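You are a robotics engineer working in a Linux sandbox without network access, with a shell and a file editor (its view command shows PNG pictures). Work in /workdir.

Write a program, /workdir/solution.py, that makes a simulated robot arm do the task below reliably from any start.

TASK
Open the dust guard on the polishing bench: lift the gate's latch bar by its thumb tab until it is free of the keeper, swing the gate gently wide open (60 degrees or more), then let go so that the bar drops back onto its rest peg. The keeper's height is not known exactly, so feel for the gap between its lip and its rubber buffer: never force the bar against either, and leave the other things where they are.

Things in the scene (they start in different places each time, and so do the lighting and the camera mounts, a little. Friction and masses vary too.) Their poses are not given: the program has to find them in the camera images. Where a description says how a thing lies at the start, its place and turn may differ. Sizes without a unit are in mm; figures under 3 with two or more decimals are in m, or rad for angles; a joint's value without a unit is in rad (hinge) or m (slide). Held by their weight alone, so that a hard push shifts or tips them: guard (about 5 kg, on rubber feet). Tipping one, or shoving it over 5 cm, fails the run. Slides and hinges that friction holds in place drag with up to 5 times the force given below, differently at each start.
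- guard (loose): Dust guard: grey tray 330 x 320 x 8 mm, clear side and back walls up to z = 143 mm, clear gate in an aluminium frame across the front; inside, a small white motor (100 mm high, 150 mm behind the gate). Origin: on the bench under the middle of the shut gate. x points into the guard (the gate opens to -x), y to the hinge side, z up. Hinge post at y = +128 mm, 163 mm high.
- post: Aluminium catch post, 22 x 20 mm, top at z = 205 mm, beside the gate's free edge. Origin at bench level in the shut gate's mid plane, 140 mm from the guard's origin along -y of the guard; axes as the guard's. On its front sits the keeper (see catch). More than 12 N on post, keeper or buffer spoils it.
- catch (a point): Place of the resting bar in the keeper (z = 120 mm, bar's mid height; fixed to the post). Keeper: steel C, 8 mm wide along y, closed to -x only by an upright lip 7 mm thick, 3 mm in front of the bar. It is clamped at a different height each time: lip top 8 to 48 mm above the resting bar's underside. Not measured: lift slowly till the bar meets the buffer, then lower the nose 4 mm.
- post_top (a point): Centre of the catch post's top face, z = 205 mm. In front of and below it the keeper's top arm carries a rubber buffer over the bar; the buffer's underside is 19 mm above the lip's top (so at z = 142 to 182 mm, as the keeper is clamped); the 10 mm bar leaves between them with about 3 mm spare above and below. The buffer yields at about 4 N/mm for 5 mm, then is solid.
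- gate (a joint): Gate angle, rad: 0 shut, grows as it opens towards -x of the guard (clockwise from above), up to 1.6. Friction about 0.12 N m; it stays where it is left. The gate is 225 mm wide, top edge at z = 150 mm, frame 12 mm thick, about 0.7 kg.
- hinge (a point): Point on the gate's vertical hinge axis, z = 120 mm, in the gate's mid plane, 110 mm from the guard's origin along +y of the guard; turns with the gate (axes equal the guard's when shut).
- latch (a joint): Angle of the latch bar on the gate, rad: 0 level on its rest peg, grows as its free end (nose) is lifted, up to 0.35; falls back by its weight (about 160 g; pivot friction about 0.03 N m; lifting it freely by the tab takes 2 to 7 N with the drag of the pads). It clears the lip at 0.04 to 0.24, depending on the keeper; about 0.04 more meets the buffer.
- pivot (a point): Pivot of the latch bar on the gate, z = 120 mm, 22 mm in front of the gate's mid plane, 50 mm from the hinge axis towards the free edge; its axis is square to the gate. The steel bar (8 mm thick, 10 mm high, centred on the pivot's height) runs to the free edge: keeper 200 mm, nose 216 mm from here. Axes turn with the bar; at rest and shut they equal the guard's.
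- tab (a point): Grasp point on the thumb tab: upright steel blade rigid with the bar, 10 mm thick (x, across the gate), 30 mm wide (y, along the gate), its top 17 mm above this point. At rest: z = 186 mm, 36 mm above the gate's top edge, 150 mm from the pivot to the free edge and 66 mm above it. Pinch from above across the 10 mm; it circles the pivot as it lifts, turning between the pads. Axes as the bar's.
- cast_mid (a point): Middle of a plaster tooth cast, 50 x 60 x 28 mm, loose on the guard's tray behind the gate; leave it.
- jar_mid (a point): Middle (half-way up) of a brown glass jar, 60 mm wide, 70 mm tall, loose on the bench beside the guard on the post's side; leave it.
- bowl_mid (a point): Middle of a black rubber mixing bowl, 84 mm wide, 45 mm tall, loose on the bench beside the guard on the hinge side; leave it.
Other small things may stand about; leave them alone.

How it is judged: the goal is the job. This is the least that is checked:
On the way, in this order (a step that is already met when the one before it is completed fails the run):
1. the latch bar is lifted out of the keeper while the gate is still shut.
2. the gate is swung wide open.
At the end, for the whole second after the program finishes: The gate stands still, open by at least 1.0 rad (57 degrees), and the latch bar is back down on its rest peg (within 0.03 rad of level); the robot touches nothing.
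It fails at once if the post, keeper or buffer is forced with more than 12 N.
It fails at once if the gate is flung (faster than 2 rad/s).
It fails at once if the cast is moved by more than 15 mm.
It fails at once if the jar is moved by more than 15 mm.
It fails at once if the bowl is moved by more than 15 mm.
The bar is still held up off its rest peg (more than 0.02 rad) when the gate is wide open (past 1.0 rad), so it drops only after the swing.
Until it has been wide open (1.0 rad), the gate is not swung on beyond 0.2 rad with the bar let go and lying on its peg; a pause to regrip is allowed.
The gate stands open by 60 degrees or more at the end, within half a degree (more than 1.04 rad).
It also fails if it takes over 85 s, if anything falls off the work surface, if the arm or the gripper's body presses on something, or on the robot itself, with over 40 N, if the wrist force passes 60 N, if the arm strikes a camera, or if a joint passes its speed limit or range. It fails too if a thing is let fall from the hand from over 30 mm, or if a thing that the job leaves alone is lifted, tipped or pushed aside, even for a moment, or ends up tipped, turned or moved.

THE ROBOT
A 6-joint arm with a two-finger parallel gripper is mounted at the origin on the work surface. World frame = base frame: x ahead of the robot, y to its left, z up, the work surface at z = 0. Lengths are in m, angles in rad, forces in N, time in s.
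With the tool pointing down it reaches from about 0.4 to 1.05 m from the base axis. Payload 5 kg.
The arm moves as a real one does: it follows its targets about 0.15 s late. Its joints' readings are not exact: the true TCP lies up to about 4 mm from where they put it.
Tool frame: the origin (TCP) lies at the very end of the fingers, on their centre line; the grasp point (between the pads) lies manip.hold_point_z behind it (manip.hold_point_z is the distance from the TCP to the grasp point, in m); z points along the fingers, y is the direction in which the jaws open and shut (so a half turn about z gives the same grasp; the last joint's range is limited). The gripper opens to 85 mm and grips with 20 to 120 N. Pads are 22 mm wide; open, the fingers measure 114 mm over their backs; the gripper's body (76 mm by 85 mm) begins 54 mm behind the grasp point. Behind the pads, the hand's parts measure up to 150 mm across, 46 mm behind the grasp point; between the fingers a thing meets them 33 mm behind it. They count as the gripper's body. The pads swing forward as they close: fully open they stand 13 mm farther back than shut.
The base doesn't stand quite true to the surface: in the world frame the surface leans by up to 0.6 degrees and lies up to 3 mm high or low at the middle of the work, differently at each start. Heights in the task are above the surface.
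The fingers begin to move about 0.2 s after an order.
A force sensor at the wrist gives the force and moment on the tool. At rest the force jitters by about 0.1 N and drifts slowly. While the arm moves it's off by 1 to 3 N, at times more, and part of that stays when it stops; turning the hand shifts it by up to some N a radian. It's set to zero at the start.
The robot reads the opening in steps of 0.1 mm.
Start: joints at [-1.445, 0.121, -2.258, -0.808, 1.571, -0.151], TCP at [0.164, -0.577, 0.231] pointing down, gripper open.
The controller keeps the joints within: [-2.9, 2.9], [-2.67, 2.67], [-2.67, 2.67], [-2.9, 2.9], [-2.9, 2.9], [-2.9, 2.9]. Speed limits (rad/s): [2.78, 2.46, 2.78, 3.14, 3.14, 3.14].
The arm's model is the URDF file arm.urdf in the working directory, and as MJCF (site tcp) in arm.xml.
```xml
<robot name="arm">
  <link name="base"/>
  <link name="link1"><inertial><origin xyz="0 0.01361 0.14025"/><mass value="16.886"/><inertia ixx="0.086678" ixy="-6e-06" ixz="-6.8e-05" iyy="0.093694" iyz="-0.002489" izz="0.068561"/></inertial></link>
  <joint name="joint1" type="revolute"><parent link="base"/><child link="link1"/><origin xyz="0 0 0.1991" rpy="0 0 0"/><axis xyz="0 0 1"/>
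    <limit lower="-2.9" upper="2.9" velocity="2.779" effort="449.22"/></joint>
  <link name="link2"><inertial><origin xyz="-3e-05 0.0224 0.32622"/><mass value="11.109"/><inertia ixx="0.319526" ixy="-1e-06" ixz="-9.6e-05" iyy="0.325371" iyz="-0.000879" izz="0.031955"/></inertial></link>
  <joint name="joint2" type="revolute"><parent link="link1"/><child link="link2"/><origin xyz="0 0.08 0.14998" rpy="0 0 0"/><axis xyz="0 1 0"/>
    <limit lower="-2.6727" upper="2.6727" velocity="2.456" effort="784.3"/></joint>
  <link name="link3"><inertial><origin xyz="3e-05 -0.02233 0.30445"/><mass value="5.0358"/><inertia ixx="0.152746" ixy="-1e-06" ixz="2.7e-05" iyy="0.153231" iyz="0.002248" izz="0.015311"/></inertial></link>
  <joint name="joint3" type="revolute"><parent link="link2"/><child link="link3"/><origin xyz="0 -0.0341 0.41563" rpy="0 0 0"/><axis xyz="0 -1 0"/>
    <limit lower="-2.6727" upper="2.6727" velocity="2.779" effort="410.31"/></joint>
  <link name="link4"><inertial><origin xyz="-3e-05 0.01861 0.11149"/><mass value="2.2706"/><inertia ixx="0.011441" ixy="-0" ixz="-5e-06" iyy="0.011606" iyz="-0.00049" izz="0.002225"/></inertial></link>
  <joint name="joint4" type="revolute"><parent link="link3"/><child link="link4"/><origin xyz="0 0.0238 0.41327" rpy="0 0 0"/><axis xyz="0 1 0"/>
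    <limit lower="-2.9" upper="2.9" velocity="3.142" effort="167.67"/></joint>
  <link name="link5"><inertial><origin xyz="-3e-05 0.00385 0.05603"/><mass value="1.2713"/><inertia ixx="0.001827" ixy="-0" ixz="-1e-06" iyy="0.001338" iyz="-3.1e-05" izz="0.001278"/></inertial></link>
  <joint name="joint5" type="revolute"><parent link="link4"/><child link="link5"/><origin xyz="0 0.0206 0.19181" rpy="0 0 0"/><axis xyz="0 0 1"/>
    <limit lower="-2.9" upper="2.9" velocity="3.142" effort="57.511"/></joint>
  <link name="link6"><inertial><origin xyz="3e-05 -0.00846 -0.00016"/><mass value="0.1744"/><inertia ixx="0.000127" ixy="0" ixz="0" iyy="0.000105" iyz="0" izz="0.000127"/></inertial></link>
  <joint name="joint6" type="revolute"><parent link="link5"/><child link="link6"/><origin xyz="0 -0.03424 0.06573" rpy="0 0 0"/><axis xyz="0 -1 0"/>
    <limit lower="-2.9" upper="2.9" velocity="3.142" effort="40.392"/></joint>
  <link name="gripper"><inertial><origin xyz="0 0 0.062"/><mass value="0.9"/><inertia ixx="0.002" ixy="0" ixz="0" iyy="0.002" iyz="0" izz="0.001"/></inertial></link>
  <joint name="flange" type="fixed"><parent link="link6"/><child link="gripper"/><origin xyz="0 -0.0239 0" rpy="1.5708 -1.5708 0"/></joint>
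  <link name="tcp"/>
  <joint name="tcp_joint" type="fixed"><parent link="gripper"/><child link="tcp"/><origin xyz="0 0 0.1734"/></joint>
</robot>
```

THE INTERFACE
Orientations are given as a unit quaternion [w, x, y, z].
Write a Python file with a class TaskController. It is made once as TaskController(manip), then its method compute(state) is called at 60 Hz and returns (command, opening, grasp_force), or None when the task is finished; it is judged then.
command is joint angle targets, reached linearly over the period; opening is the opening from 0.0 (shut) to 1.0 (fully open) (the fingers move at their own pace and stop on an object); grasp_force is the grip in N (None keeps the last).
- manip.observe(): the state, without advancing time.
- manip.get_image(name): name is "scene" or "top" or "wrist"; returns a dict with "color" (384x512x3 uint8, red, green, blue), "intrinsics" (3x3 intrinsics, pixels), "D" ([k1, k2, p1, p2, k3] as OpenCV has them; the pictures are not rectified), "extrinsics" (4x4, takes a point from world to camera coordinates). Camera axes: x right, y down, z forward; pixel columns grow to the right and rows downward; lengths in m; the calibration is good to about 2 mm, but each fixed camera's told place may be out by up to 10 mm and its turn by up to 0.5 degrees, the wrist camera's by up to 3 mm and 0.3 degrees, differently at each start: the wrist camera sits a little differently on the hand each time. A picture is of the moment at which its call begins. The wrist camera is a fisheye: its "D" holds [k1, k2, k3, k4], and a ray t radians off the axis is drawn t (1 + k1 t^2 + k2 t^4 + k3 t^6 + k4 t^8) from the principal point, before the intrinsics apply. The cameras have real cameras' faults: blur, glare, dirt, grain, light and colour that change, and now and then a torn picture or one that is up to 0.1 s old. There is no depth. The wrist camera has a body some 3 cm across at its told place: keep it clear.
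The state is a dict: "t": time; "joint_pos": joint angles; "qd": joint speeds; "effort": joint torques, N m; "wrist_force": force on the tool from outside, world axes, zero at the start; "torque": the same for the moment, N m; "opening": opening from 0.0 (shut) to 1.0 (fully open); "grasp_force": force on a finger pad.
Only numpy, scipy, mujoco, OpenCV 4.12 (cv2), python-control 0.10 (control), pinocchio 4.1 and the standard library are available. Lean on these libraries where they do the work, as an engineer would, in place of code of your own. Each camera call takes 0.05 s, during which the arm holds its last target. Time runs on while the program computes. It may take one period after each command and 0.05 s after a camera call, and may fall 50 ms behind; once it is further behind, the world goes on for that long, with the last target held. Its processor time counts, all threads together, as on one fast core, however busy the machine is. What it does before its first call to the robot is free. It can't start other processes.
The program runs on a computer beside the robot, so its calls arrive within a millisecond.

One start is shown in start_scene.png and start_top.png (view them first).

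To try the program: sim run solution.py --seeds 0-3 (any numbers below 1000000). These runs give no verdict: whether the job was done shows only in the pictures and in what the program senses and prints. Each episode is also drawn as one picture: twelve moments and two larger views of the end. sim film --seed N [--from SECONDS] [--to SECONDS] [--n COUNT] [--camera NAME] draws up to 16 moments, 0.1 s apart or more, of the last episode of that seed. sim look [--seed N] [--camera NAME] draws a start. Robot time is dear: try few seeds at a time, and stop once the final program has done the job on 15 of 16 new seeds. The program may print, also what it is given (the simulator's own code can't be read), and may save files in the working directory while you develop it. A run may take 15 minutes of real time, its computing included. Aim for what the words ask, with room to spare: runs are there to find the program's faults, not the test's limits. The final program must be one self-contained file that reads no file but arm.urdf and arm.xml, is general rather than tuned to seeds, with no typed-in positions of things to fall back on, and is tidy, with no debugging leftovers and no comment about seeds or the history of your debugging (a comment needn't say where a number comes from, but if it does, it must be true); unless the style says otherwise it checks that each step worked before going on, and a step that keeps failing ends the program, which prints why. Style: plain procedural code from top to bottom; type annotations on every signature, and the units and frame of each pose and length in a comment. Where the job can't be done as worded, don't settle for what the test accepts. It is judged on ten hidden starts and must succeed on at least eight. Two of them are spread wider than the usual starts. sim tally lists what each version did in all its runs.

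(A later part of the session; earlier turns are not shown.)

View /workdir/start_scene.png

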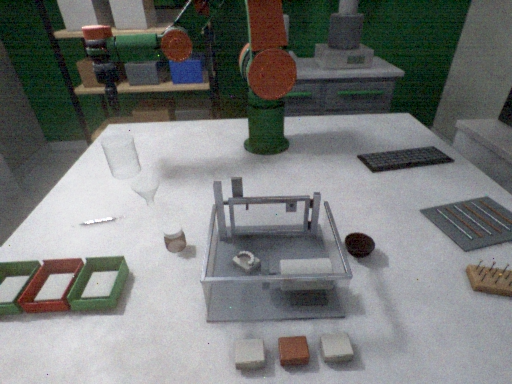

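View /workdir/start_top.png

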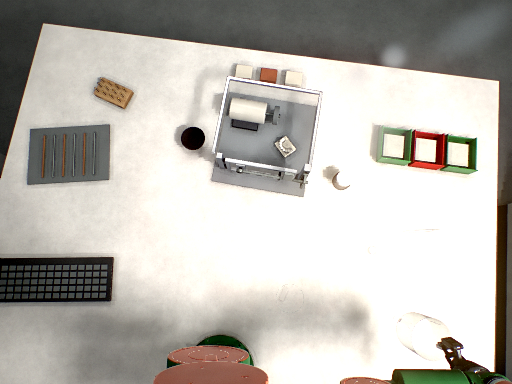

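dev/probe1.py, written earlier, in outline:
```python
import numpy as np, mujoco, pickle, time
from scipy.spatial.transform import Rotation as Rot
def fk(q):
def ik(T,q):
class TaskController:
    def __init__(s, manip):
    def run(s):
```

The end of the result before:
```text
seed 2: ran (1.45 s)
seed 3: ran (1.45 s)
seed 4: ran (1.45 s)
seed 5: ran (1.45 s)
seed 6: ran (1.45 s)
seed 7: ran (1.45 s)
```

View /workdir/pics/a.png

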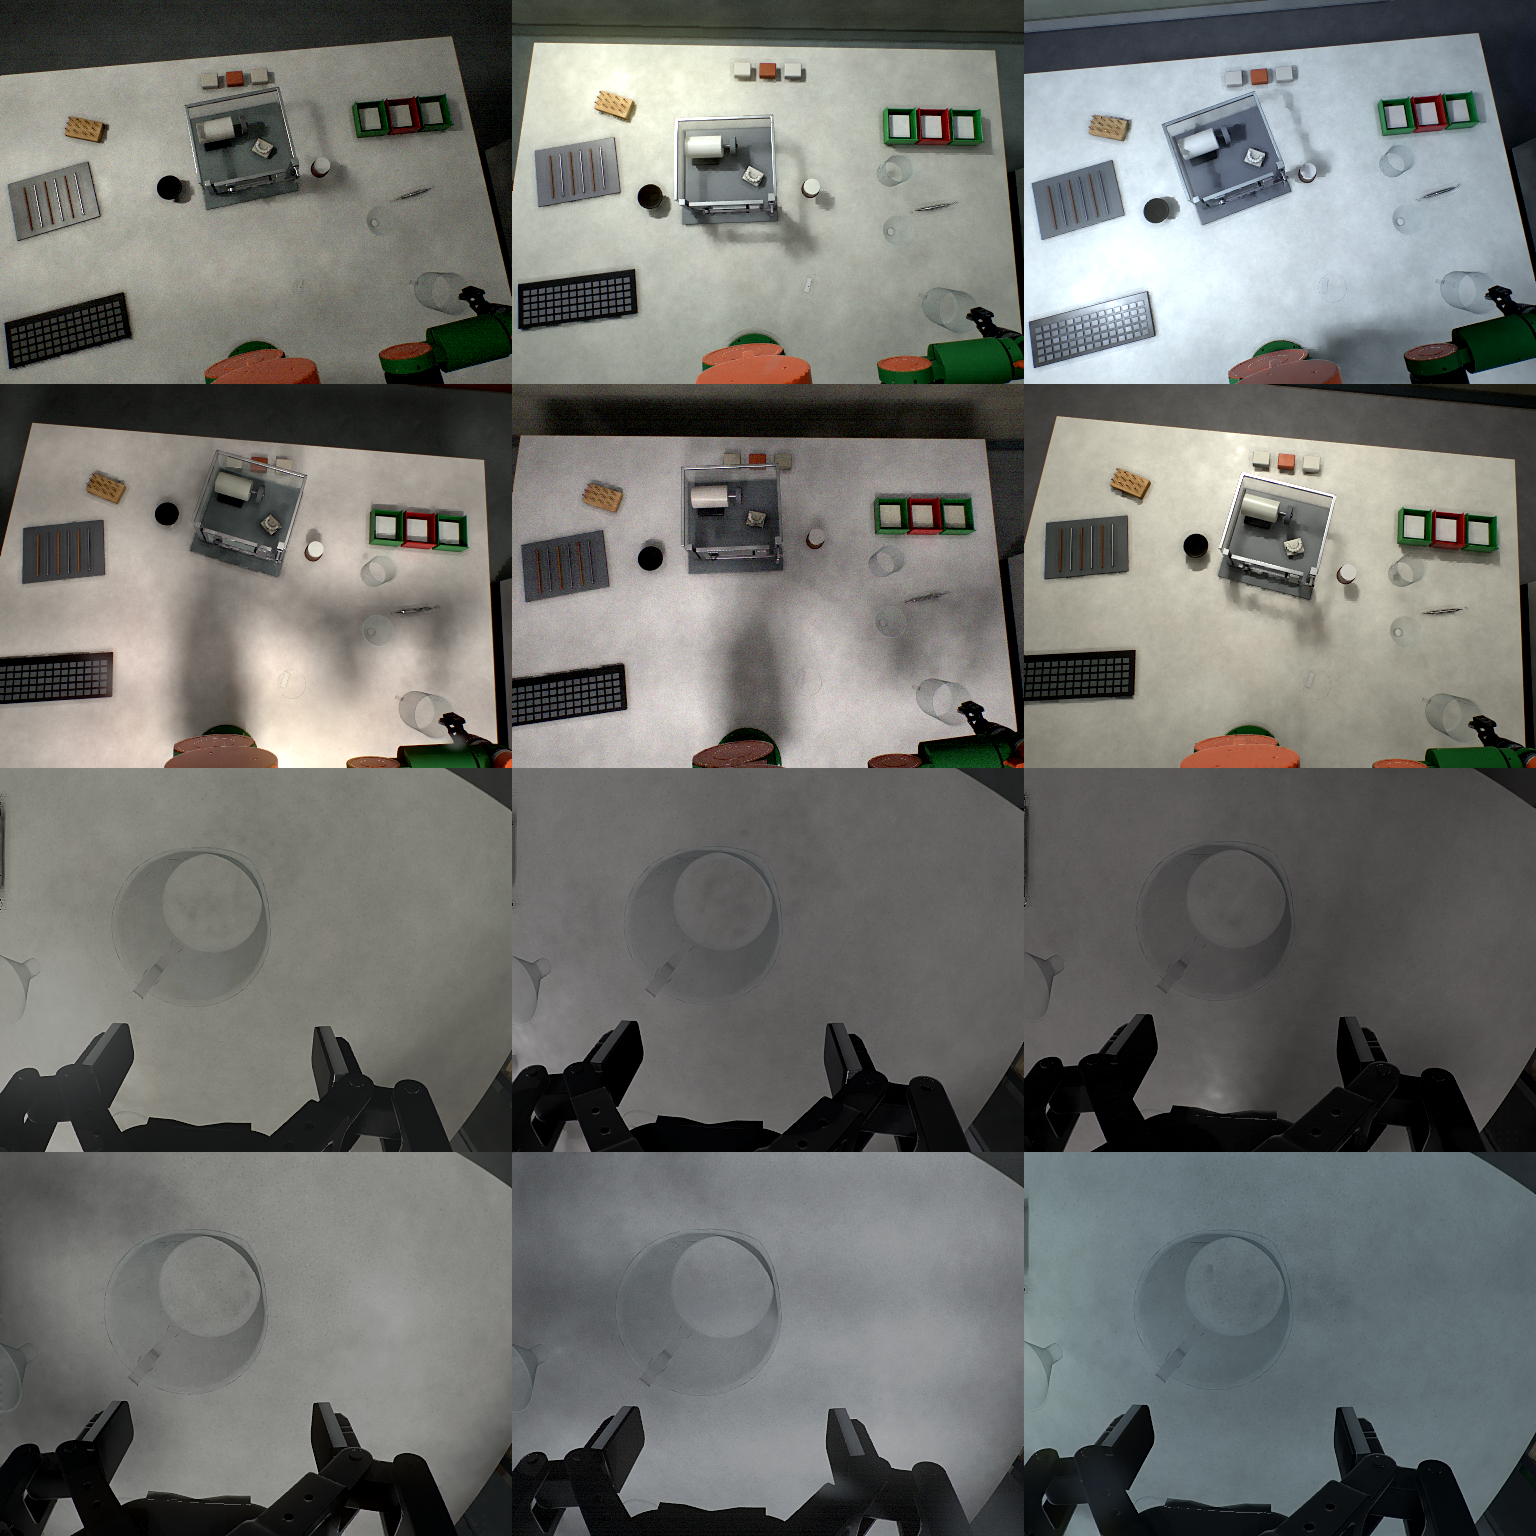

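```bash
cd /workdir; cat > dev/fing.py <<'E'
import pickle,cv2,numpy as np,glob,sys,itertools
sys.path.insert(0,'dev')
from probe1 import fk
def proj(im,P):
    E=im['extrinsics']; c=P@E[:3,:3].T+E[:3,3]; r=np.hypot(c[:,0],c[:,1]); t=np.arctan2(r,c[:,2]); k=im['D']
    s=t*(1+k[0]*t**2)/r; K=im['intrinsics']; return np.c_[c[:,0]*s*K[0,0]+K[0,2],c[:,1]*s*K[1,1]+K[1,2]]
D=[pickle.load(open(f,'rb')) for f in sorted(glob.glob('data/c_*'))]
B=np.array([[-11,11,42.5,50,-50,-13],[-11,11,-50,-42.5,-50,-13]])*1e-3
out=[]
for d in D[:4]:
    im=d['wrist']; T=fk(d['st']['joint_pos']); x0,y0,x1,y1,k=50,235,380,335,5
    print((np.linalg.inv(T)@np.linalg.inv(im['extrinsics']))[:3,3],im['intrinsics'][:2].ravel(),im['D'])
    I=cv2.resize((255*(im['color'][y0:y1,x0:x1,::-1]/200.).clip(0,1)**.6).astype('uint8'),None,fx=k,fy=k,interpolation=cv2.INTER_CUBIC)
    for b in B:
        C=np.array(list(itertools.product(b[:2],b[2:4],b[4:])))
        for i,j in itertools.combinations(range(8),2):
            if bin(i^j).count('1')==1:
                P=np.linspace(C[i],C[j],int(np.linalg.norm(C[i]-C[j])/.001)+2)
                for u in (proj(im,P@T[:3,:3].T+T[:3,3])-[x0,y0]+.5)*k-.5: cv2.circle(I,(int(round(u[0])),int(round(u[1]))),1,(0,0,255),-1)
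    out.append(I)
cv2.imwrite('pics/a.png',np.vstack(out))
E
python dev/fing.py
```

View /workdir/pics/a.png

```text
[ 0.08212939  0.01628231 -0.14281799] [335.44   0.   255.5    0.   335.2  191.5 ] [-0.012  0.     0.     0.   ]
[ 0.08213237  0.01628123 -0.14281508] [335.44   0.   255.5    0.   335.2  191.5 ] [-0.012  0.     0.     0.   ]
[ 0.08212658  0.0162795  -0.14283126] [335.44   0.   255.5    0.   335.2  191.5 ] [-0.012  0.     0.     0.   ]
[ 0.08213287  0.01628256 -0.14281303] [335.44   0.   255.5    0.   335.2  191.5 ] [-0.012  0.     0.     0.   ]
```

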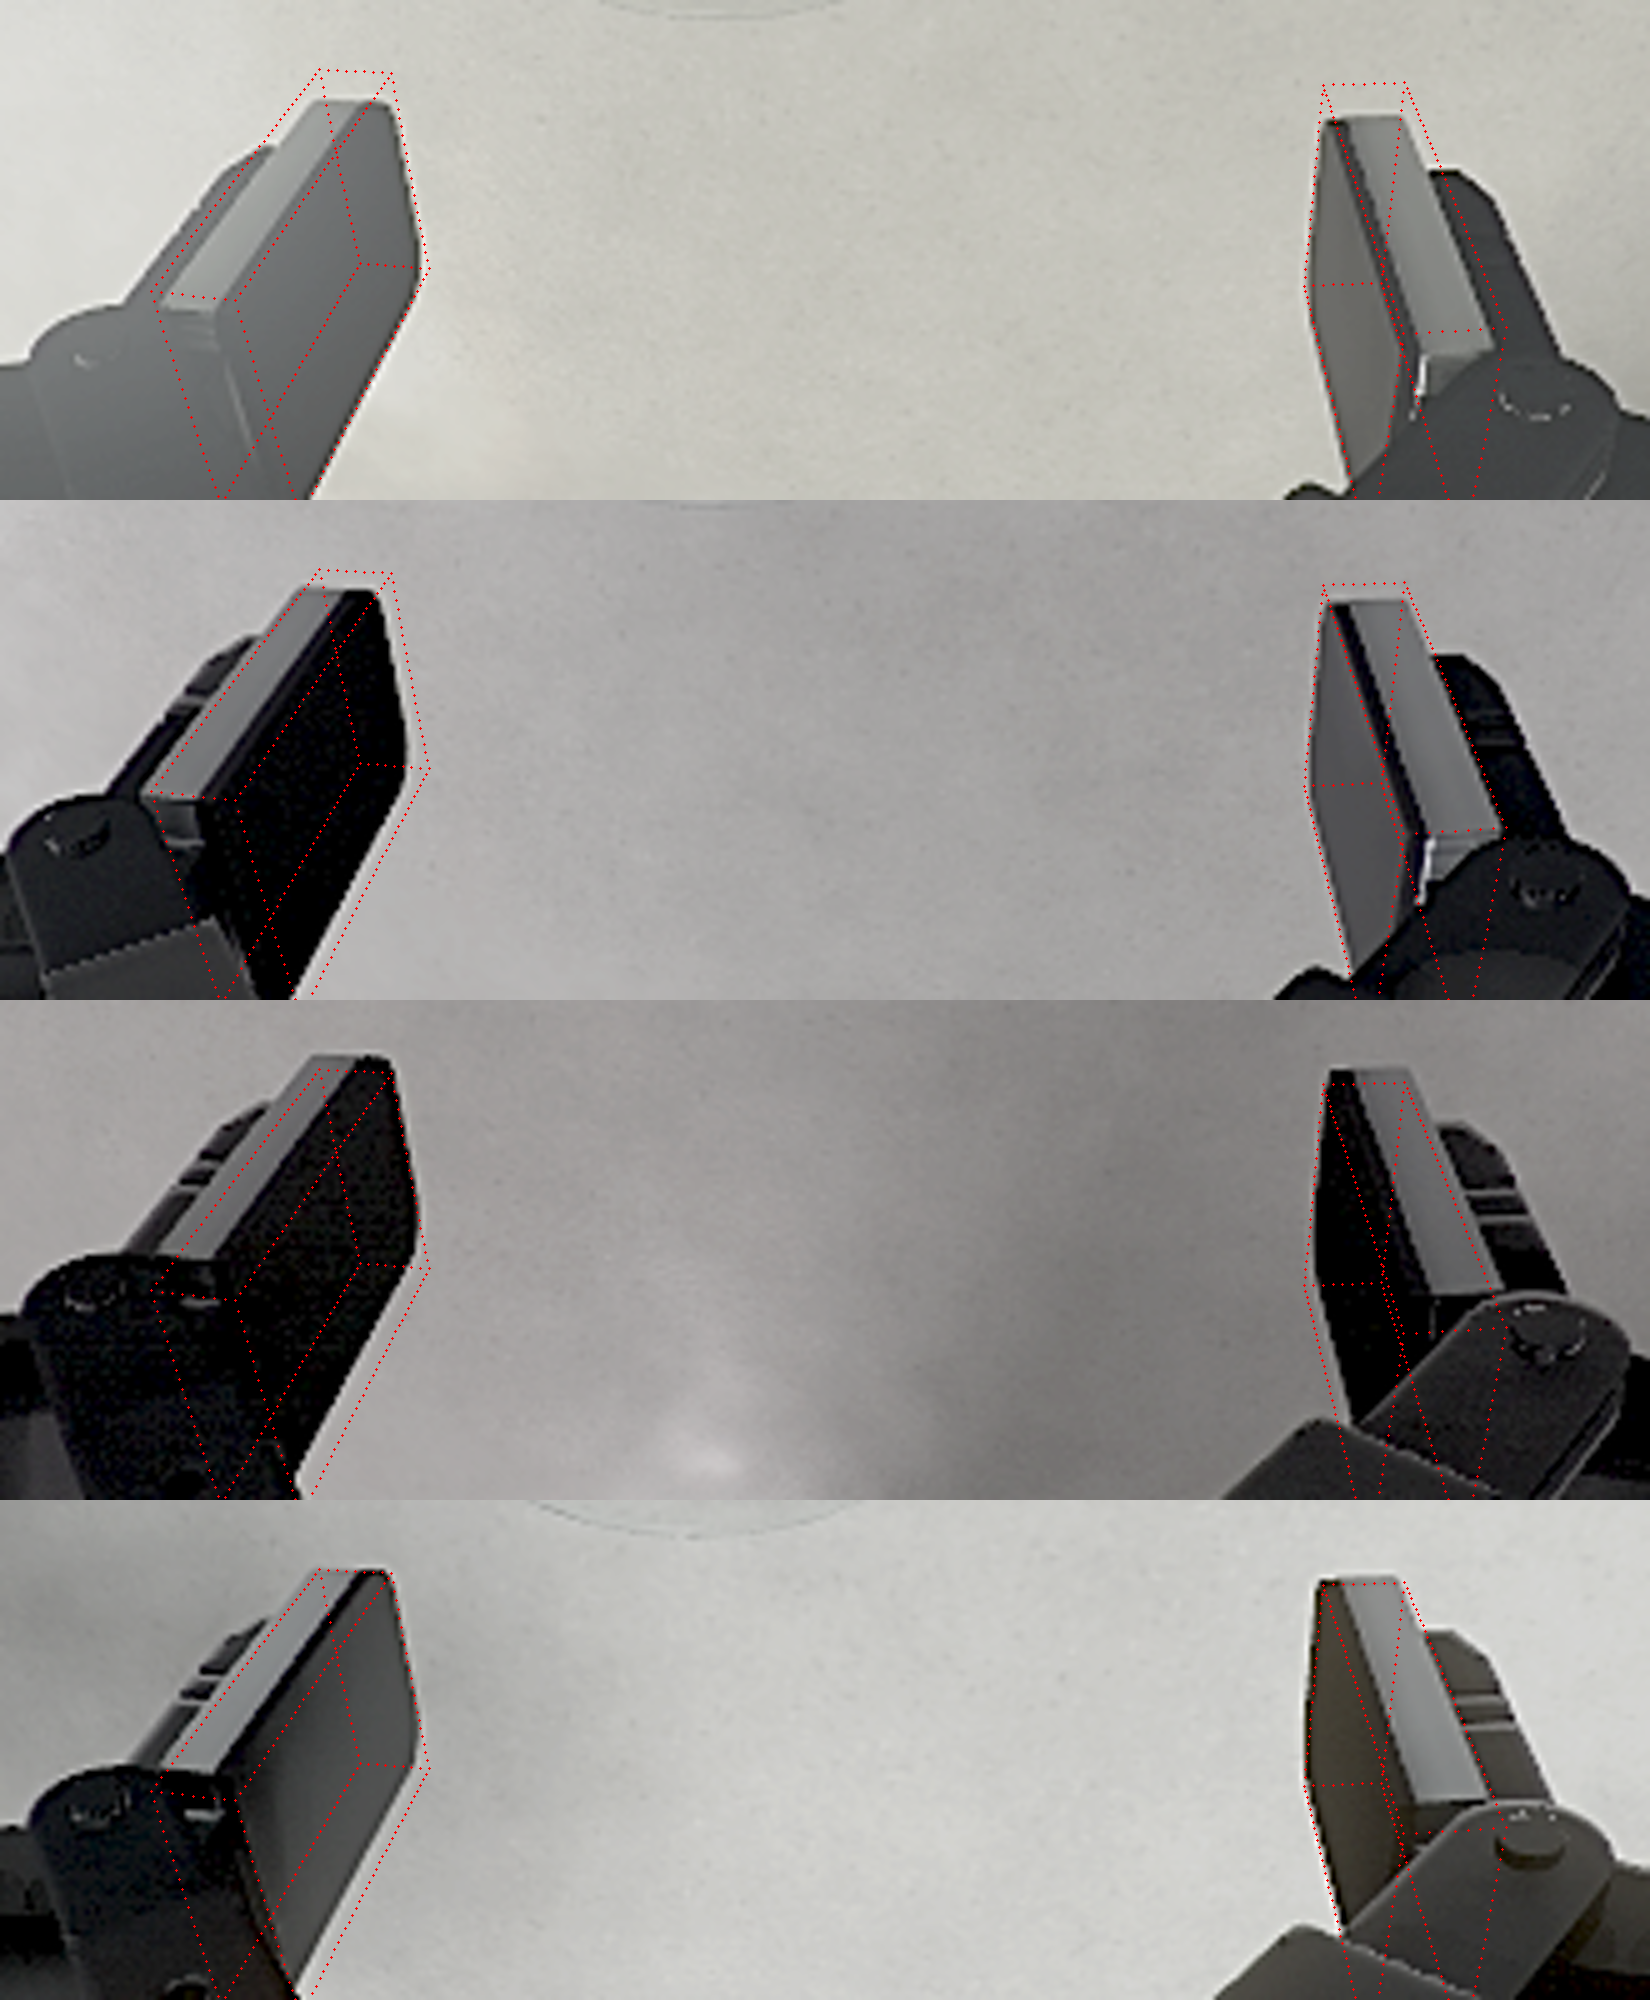

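```bash
cd /workdir; cat > dev/part1.py <<'E'
"""Open the dust guard: find it, pinch the latch tab, feel for the keeper's gap, swing, let go.

Units: m, rad, N and s, unless a comment says mm or px. A pose is a 4x4 matrix.
Frames:
  world  the robot's base: x ahead, y left, z up.
  guard  on the bench under the shut gate's middle: x into the guard, y to the hinge, z up.
  gate   turns with the gate; it is the guard frame while the gate is shut.
  bar    turns with the latch bar; it is the gate frame while the bar lies on its peg.
  tool   at the TCP: z along the fingers, y along the jaws' travel, x towards the wrist camera.
"""
import itertools
from typing import Any, Callable, Generator

import cv2
import mujoco
import numpy as np
from scipy.optimize import least_squares
from scipy.spatial.transform import Rotation

Array = np.ndarray
Command = tuple[Array, float, float]  # joint targets (rad), opening (0 to 1), grip (N)
Step = Generator[Command, None, Any]  # a step of the job: yields one command per period
View = dict[str, Any]                 # a picture with its calibration, see take_view
Robot = dict[str, Any]                # interface, last state and last command, see open_guard

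# ---------------------------------------------------------------- the guard

HINGE = np.array([0.0, 0.110, 0.120])     # m, guard frame
PIVOT = np.array([-0.022, 0.060, 0.120])  # m, gate frame
TAB = np.array([-0.022, -0.090, 0.186])   # m, bar frame: the grasp point
TAB_THICKNESS = 0.010                     # m
KEEPER_RADIUS = 0.200                     # m, from the pivot to the keeper

# Boxes as x0, x1, y0, y1, z0, z1, written in mm. Sizes that the task leaves out were
# measured in wrist pictures.
GUARD_BOXES = 1e-3 * np.array([  # guard frame
    [-50, 280, -160, 160, 0, 8],       # tray
    [-4, 18, -150, -130, 8, 205],      # catch post
    [-1, 15, 120, 136, 8, 163],        # hinge post
    [15, 279, 148, 156, 135, 143],     # rails on the clear walls
    [15, 279, -156, -148, 135, 143],
    [271, 279, -148, 148, 135, 143]])
GATE_BOXES = 1e-3 * np.array([  # gate frame: the aluminium frame's four sides
    [-6, 6, -115, 110, 138, 150],
    [-6, 6, -115, 110, 20, 32],
    [-6, 6, -115, -103, 32, 138],
    [-6, 6, 98, 110, 32, 138]])
BAR_BOXES = 1e-3 * np.array([  # bar frame: bar and tab
    [-26, -18, -156, 50, 115, 125],
    [-27, -17, -105, -75, 125, 203]])
MOTOR_BOXES = 1e-3 * np.array([[150, 220, -20, 135, 8, 100]])  # guard frame; only hides edges
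HAND_BOXES = 1e-3 * np.array([  # tool frame, fully open; only hide edges
    [-14, 14, 40, 60, -55, -10],
    [-14, 14, -60, -40, -55, -10],
    [-22, 22, 25, 80, -120, -45],
    [-22, 22, -80, -25, -120, -45],
    [-42, 42, -45, 45, -120, -70]])

# Long level edges for the coarse search, guard frame, written in mm: by height z, the axis an
# edge runs along (0: x, 1: y), its ends on that axis and its place on the other.
LEVEL_EDGES = {
    6: [(1, -160, 160, -50), (1, -160, 160, 280), (0, -50, 280, -160), (0, -50, 280, 160)],
    141: [(1, -150, 150, 270), (1, -150, 150, 280), (0, 15, 275, -157), (0, 15, 275, -147),
          (0, 15, 275, 157), (0, 15, 275, 147)],
    148: [(1, -115, 110, 6), (1, -115, 110, -6)]}

# Outline of the open +y pad as the wrist camera sees it: end points, tool frame, written in mm.
PAD_OUTLINE = 1e-3 * np.array([
    [[11, 44, -13], [11, 49, -13]],
    [[9, 43, -13], [0, 43, -13]],
    [[0, 43, -13], [-9, 43, -13]],
    [[-11, 43, -16], [-11, 43, -26]],
    [[-11, 43, -26], [-11, 43, -36]],
    [[11, 50, -14], [11, 50, -20]]])


class StepFailed(Exception):
    """A step could not be done; the message says why."""


# ---------------------------------------------------------------- geometry

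def make_pose(position: Any = (0, 0, 0), rotvec: Any = (0, 0, 0)) -> Array:
    """Pose from a position (m) and a rotation vector (rad), both in the parent frame."""
    pose = np.eye(4)
    pose[:3, :3] = cv2.Rodrigues(np.array(rotvec, float))[0]
    pose[:3, 3] = position
    return pose


def turn_about(point: Array, rotvec: Any) -> Array:
    """Pose that turns by rotvec (rad) about point (m), both in the parent frame."""
    return make_pose(point, rotvec) @ make_pose(-point)


def transform(pose: Array, points: Array) -> Array:
    """Points (m) of the pose's own frame, in its parent frame."""
    return points @ pose[:3, :3].T + pose[:3, 3]


def gate_pose(gate: float) -> Array:
    """Gate frame in the guard frame at a gate angle (rad)."""
    return turn_about(HINGE, (0, 0, -gate))


def bar_pose(gate: float, latch: float) -> Array:
    """Bar frame in the guard frame at a gate and a latch angle (rad)."""
    return gate_pose(gate) @ turn_about(PIVOT, (-latch, 0, 0))


# ---------------------------------------------------------------- vision

def project(view: View, points: Array) -> Array:
    """Pixels (px) of points (m, world frame)."""
    in_camera = transform(view["extrinsics"], points.reshape(-1, 3))
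    x, y, z = in_camera.T
    d, k = view["D"], view["intrinsics"]
    if view["fisheye"]:
        r = np.maximum(np.hypot(x, y), 1e-9)
        t = np.arctan2(r, z)
        scale = t * np.polyval([d[3], d[2], d[1], d[0], 1], t * t) / r
    else:  # the tangential terms are below a pixel
        r2 = np.minimum((x * x + y * y) / (z * z), 1.5)
        scale = np.polyval([d[4], d[1], d[0], 1], r2) / z
    pixels = np.stack([k[0, 0] * x * scale + k[0, 2], k[1, 1] * y * scale + k[1, 2]], -1)
    return pixels.reshape(points.shape[:-1] + (2,))


def sample(image: Array, pixels: Array) -> Array:
    """Image values at a 2-D array of pixels (px)."""
    return cv2.remap(image, pixels.astype(np.float32), None, cv2.INTER_LINEAR,
                     borderMode=cv2.BORDER_REPLICATE)


def search_guard(view: View, centre: Array, reach: float, yaws: Array, cell: float) -> Array:
    """Guard pose (world frame) whose long level edges best match the picture.

    Tries each of yaws (rad) on a grid of cell (m) within reach (m) of centre (m, world frame).
    """
    span, margin = round(reach / cell), round(0.3 / cell)
    ticks = np.arange(-span - margin, span + margin + 1, dtype=np.float32) * cell
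    xs, ys = np.meshgrid(ticks, ticks, indexing="ij")
    plans = {z: sample(view["grey"], project(view, centre + np.dstack([xs, ys, 0 * xs + z * 1e-3])))
             for z in LEVEL_EDGES}
    best_score, best_pose = -np.inf, np.eye(4)
    for yaw in yaws:
        turn = cv2.getRotationMatrix2D((span + margin, span + margin), -np.degrees(yaw), 1)
        score = np.zeros((2 * span + 1, 2 * span + 1), np.float32)
        for z, edges in LEVEL_EDGES.items():
            plan = cv2.warpAffine(plans[z], turn, xs.shape, borderMode=cv2.BORDER_REPLICATE)
            along_x = np.abs(cv2.Sobel(plan, cv2.CV_32F, 0, 1, scale=1 / 8))
            along_y = np.abs(cv2.Sobel(plan, cv2.CV_32F, 1, 0, scale=1 / 8))
            lie = (along_x - along_y) / (along_x + along_y + 0.03)  # +1: an edge along x
            for axis, start, end, place in edges:
                length = round((end - start) * 1e-3 / cell) | 1
                middle, across = (margin + round(mm * 1e-3 / cell) for mm in ((start + end) / 2, place))
                if axis == 0:
                    line, row, column = cv2.blur(lie, (1, length)), middle, across
                else:
                    line, row, column = -cv2.blur(lie, (length, 1)), across, middle
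                score += (2 if z < 100 else 1) * line[row:row + 2 * span + 1, column:column + 2 * span + 1]
        if score.max() > best_score:
            row, column = np.unravel_index(score.argmax(), score.shape)
            best_score = score.max()
            best_pose = (make_pose(centre, (0, 0, yaw))
                         @ make_pose(((row - span) * cell, (column - span) * cell, 0)))
    return best_pose


def outline_pieces(boxes: Array, eye: Array) -> Array:
    """The boxes' outlines seen from eye, cut into pieces: n x 2 ends (m, the boxes' frame)."""
    pieces = []
    for box, axis in itertools.product(boxes.reshape(-1, 3, 2), range(3)):
        others = [(axis + 1) % 3, (axis + 2) % 3]
        for sides in itertools.product((0, 1), repeat=2):
            facing = [(eye[a] - box[a, s]) * (2 * s - 1) > 0 for a, s in zip(others, sides)]
            if facing[0] != facing[1]:
                cuts = np.linspace(*box[axis], int(np.ptp(box[axis]) / 0.012) + 2)
                points = np.tile(box[:, 0], (len(cuts), 1))
                points[:, others] = box[others, sides]
                points[:, axis] = cuts
                pieces.append(np.stack([points[:-1], points[1:]], 1))
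    return np.concatenate(pieces)


def is_hidden(points: Array, eye: Array, boxes: Array) -> Array:
    """For each point, whether a box lies between it and eye (all m, the boxes' frame)."""
    rays = (eye - points)[:, None, :, None] + 1e-12
    shrunk = boxes.reshape(-1, 3, 2) + [2e-4, -2e-4]
    crossings = np.sort((shrunk - points[:, None, :, None]) / rays, -1)
    enter, leave = crossings[..., 0].max(-1), crossings[..., 1].min(-1)
    return ((enter < leave) & (leave > 0) & (enter < 1)).any(-1)


def part_poses(guard: Array, gate: float, latch: float) -> Array:
    """Guard, gate and bar frames in the world frame; gate and latch are angles (rad)."""
    return np.array([guard, guard @ gate_pose(gate), guard @ bar_pose(gate, latch)])


def visible_edges(view: View, poses: Array) -> tuple[Array, Array]:
    """Outline pieces in sight (m, each in its part's frame) and each one's index into poses."""
    eye = np.linalg.inv(view["extrinsics"])[:3, 3]  # m, world frame
    parts = list(zip(poses, (GUARD_BOXES, GATE_BOXES, BAR_BOXES)))
    blockers = parts + [(poses[0], MOTOR_BOXES), (view["tool"], HAND_BOXES)]
    height, width = view["grey"].shape
    kept, owners = [], []
    for index, (pose, boxes) in enumerate(parts):
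        pieces = outline_pieces(boxes, transform(np.linalg.inv(pose), eye))
        ends = transform(pose, pieces)  # m, world frame
        pixels = project(view, ends)
        keep = ((pixels > 6) & (pixels < (width - 7, height - 7))).all((1, 2))
        keep &= np.linalg.norm(pixels[:, 1] - pixels[:, 0], axis=1) > 3
        for frame, solids in blockers:
            back = np.linalg.inv(frame)
            hidden = is_hidden(transform(back, ends.reshape(-1, 3)), transform(back, eye), solids)
            keep &= ~hidden.reshape(-1, 2).any(1)
        kept.append(pieces[keep])
        owners.append(np.full(keep.sum(), index))
    return np.concatenate(kept), np.concatenate(owners)


def match_edges(view: View, ends: Array, blur: float) -> tuple[Array, Array, Array]:
    """Look for picture edges within about blur (px) of pieces (n x 2 ends, m, world frame).

    Returns each piece's normal, the edge's place along that normal (px) and a weight (0 to 1).
    """
    pixels = project(view, ends)
    along = pixels[:, 1] - pixels[:, 0]
    normals = along[:, ::-1] * (1, -1) / np.linalg.norm(along, axis=1, keepdims=True)
    offsets = np.arange(-3 * blur - 1, 3 * blur + 1.01, 0.5)  # px
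    profile = np.mean([sample(view["grey"], (pixels[:, 0] + share * along)[:, None]
                              + offsets[:, None] * normals[:, None])
                       for share in np.linspace(0.1, 0.9, 7)], 0)
    slope = np.abs(np.gradient(profile, 0.5, axis=1))
    peak = 1 + (slope * np.exp(-0.5 * (offsets / blur) ** 2))[:, 1:-1].argmax(1)
    rows = np.arange(len(peak))
    for _ in range(2):  # climb from the weighted peak to the slope's own
        step = np.argmax([slope[rows, peak + i] for i in (-1, 0, 1)], 0) - 1
        peak = np.clip(peak + step, 1, len(offsets) - 2)
    before, top, after = (slope[rows, peak + i] for i in (-1, 0, 1))
    found = offsets[peak] + 0.5 * np.clip((after - before) / (4 * top - 2 * before - 2 * after + 1e-9), -1, 1)
    return normals, (pixels.mean(1) * normals).sum(1) + found, top ** 2 / (top ** 2 + 0.03 ** 2)


def fit_edges(views: list[View], place: Callable[[Array], list[Array]], start: Array, spread: Array,
              blur: float) -> tuple[Array, list[Array]]:
    """One round of edge fitting, from start, for parameters expected at 0 +- spread.

    place gives each view's pieces (m, world frame) for some parameters; blur is in px. Returns
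    the parameters and, per view, which pieces then lie on an edge of the picture.
    """
    matches = [match_edges(view, ends, blur) for view, ends in zip(views, place(start))]

    def misses(scaled: Array) -> list[Array]:  # px
        return [(project(view, ends).mean(1) * normals).sum(1) - found
                for view, ends, (normals, found, _) in zip(views, place(scaled * spread), matches)]

    def residuals(scaled: Array) -> Array:
        return np.concatenate([miss * match[2] for miss, match in zip(misses(scaled), matches)] + [0.3 * scaled])

    scaled = least_squares(residuals, start / spread, loss="cauchy", f_scale=0.4 * blur, max_nfev=8).x
    return scaled * spread, [(np.abs(miss) < 1.2) & (match[2] > 0.25)
                             for miss, match in zip(misses(scaled), matches)]


def fit_camera_shift(view: View) -> tuple[Array, float]:
    """How far the wrist camera sits from its told place (m, tool frame), from the open pads.

    Also returns the share of the pads' outline that was found.
    """
    outline = np.concatenate([PAD_OUTLINE, PAD_OUTLINE * (1, -1, 1)])
    shift = np.zeros(3)
    for blur in (8.0, 5.0, 3.0, 1.5, 1.5):
        shift, found = fit_edges([view], lambda s: [transform(view["tool"], outline - s)],
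                                 shift, np.full(3, 0.002), blur)
    return shift, found[0].mean()


def fit_guard(views: list[View], guard: Array, gate: float, gate_spread: float, latch_spread: float,
              blurs: tuple[float, ...]) -> tuple[Array, float, float, Array]:
    """Refine the guard's pose (world frame) and its gate and latch angles (rad) in wrist views.

    The spreads (rad) say how far the angles may lie from gate and from 0; blurs are in px. Also
    returns the share of the guard's, the gate's and the bar's outline found in the last view.
    """
    spread = np.array([0.01, 0.01, 0.004, 0.006, 0.006, 0.03, gate_spread, latch_spread])

    def poses_at(change: Array) -> Array:
        return part_poses(guard @ make_pose(change[:3], change[3:6]), gate + change[6], change[7])

    def place(change: Array) -> list[Array]:
        poses = poses_at(change)
        return [pieces @ poses[owners, :3, :3].transpose(0, 2, 1) + poses[owners, None, :3, 3]
                for pieces, owners in edges]

    change = np.zeros(8)
    edges = [visible_edges(view, poses_at(change)) for view in views]
    for blur in blurs:
        change, found = fit_edges(views, place, change, spread, blur)
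    shares = np.bincount(edges[-1][1], found[-1], 3) / np.maximum(np.bincount(edges[-1][1], None, 3), 1)
    return poses_at(change)[0], gate + change[6], change[7], shares

E
cat > dev/common.py <<'E'
import sys,pickle,glob,time,cv2,numpy as np
sys.path.insert(0,'dev'); cv2.setNumThreads(1)
from probe1 import fk
np.set_printoptions(precision=2,suppress=True,linewidth=160)
def mkview(im,q=None,shift=np.zeros(3)):
    v=dict(im); v['grey']=cv2.GaussianBlur(np.log(im['color'].astype('float32').mean(2)+20),(0,0),.6); v['fisheye']=q is not None
    if q is not None:
        v['tool']=fk(q); S=np.eye(4); S[:3,3]=-v['tool'][:3,:3]@shift; v['extrinsics']=im['extrinsics']@S
    return v
def overlay(S,v,poses,k=2,box=None):
    g=np.exp(v['grey'])-20; I=(255*(g/np.percentile(g,98)).clip(0,1)**.8).astype('uint8'); I=cv2.cvtColor(cv2.resize(I,None,fx=k,fy=k,interpolation=cv2.INTER_CUBIC),cv2.COLOR_GRAY2BGR)
    if 'tool' not in v: v=dict(v,tool=S.make_pose((9,9,9)))
    if v['fisheye']:
        p,o=S.visible_edges(v,poses); e=np.array([S.transform(poses[j],a) for a,j in zip(p,o)])
    else:
        e=np.concatenate([S.transform(P,S.outline_pieces(b,S.transform(np.linalg.inv(P),np.linalg.inv(v['extrinsics'])[:3,3]))) for P,b in zip(poses,(S.GUARD_BOXES,S.GATE_BOXES,S.BAR_BOXES))])
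    for u in (S.project(v,e.mean(1))+.5)*k-.5: cv2.circle(I,(int(round(u[0])),int(round(u[1]))),1,(0,0,255),-1)
    return I
def show(G): 
    from scipy.spatial.transform import Rotation as R
    return G[:3,3]*1e3, np.degrees(R.from_matrix(G[:3,:3]).as_euler('xyz'))
E
cat > dev/t1.py <<'E'
from common import *
import part1 as S
D=[pickle.load(open(f,'rb')) for f in ['data/p0.pkl']+sorted(glob.glob('data/c_*'))]
for d in D:
    for n in ('top','scene'):
        t=time.process_time(); G=S.search_guard(mkview(d[n]),np.array([.65,0,0]),.35,np.arange(-.8,.81,.03),.004); print(n,*show(G),round(time.process_time()-t,2))
    print('   shift',*(lambda r:(r[0]*1e3,r[1]))(S.fit_camera_shift(mkview(d['wrist'],D[1]['st']['joint_pos']))))
W=pickle.load(open('data/p1.pkl','rb'))
for w in W[:6]: s,f=S.fit_camera_shift(mkview(w,w['st']['joint_pos'])); print(s*1e3,f)
s,f=S.fit_camera_shift(mkview(W[0],W[0]['st']['joint_pos']))
V=[mkview(w,w['st']['joint_pos'],s) for w in W]
G=S.search_guard(mkview(D[0]['top']),np.array([.65,0,0]),.35,np.arange(-.8,.81,.03),.004)
t=time.process_time();G=S.search_guard(V[1],G[:3,3],.05,-.11+np.arange(-.1,.1,.01),.002); print(*show(G),time.process_time()-t)
for idx in ([1],[1,2],[1,2,5],[1,2,4,5,7],[2],[4],[5],[7]):
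    t=time.process_time();G2,_,_,sh=S.fit_guard([V[i] for i in idx],G,0,1e-4,1e-4,(4,3,2,1.2,1.2)); print(idx,*show(G2),S.transform(G2,S.TAB)*1e3,sh,time.process_time()-t)
    if len(idx)<=5 and idx[0]==1: G=G2
cv2.imwrite('pics/a.png',np.vstack([np.hstack([overlay(S,V[i],S.part_poses(G,0,0)) for i in r]) for r in ((1,2),(5,7))]))
E
python dev/t1.py
```

View /workdir/pics/a.png

```text
top [784.34 274.14   0.  ] [ 0.    0.   -4.58] 0.96
scene [706.12 -38.39   0.  ] [ 0.   0.  -6.3] 0.92
   shift [1.11 2.66 0.66] 0.8333333333333334
top [678.55 227.47   0.  ] [ 0.    0.   -1.15] 0.92
scene [ 571.45 -137.83    0.  ] [0.   0.   4.01] 0.92
   shift [ 2.14  0.26 -0.41] 0.8333333333333334
top [265.53 256.32   0.  ] [0.   0.   7.45] 0.76
scene [454.08 335.12   0.  ] [0.   0.   4.01] 0.73
   shift [-0.58  0.53  1.78] 0.8333333333333334
top [617.68 346.59   0.  ] [0.   0.   4.01] 0.77
scene [463.84 305.79   0.  ] [ 0.    0.   17.76] 0.74
   shift [-2.08 -0.08 -1.23] 0.8333333333333334
top [515.95  18.74   0.  ] [  0.     0.   -26.93] 0.8
scene [589.72 -91.11   0.  ] [ 0.    0.   -9.74] 0.77
   shift [-0.33  0.56 -2.21] 0.8333333333333334
top [708.81 295.35   0.  ] [0.   0.   5.73] 0.76
scene [ 846.52 -175.97    0.  ] [ 0.    0.   -1.15] 0.73
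   shift [-0.   -0.28  2.18] 0.8333333333333334
top [723.88 212.75   0.  ] [0.   0.   0.57] 0.76
scene [466.34 -99.34   0.  ] [ 0.    0.   -8.02] 0.77
   shift [-0.17  1.39  1.24] 0.8333333333333334
[1.11 2.67 0.61] 0.8333333333333334
[1.31 2.64 0.76] 0.9166666666666666
[0.92 2.69 0.5 ] 0.8333333333333334
[1.09 2.63 0.71] 0.8333333333333334
[1.13 2.68 0.63] 0.8333333333333334
[0.66 2.67 0.69] 0.8333333333333334
[804.86 261.37   0.  ] [ 0.    0.   -7.45] 0.7792608239999996
[1] [800.72 264.94  29.97] [-0.37 -0.93 -5.69] [767.   179.06 216.16] [0.12 0.08 0.06] 0.27773763400000107
[1, 2] [785.65 258.45  34.23] [-2.88 -1.56 -1.94] [755.75 178.88 223.85] [0.11 0.15 0.27] 0.38445406099999957
[1, 2, 5] [789.41 254.4   26.57] [-5.35 -1.87 -2.61] [757.85 183.49 219.32] [0.15 0.09 0.36] 0.6015256180000002
[1, 2, 4, 5, 7] [788.74 254.05  24.06] [-5.35 -2.24 -1.12] [757.79 182.36 216.63] [0.15 0.   0.25] 0.8419964059999998
[2] [786.63 253.26  31.28] [-3.49 -3.17 -0.35] [753.62 174.96 220.91] [0.21 0.2  0.29] 0.2759681219999983
[4] [780.81 251.15  24.78] [-5.82 -3.61  0.96] [747.83 179.91 217.18] [0.19 0.18 0.12] 0.2375775159999982
[5] [788.85 258.86  24.16] [-4.4  -2.53 -1.04] [757.03 183.96 215.36] [0.11 0.05 0.39] 0.19255527600000022
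[7] [781.36 246.57  25.59] [-7.11 -1.91  1.58] [754.7  179.51 220.45] [0.16 0.   0.5 ] 0.154400128999999
```

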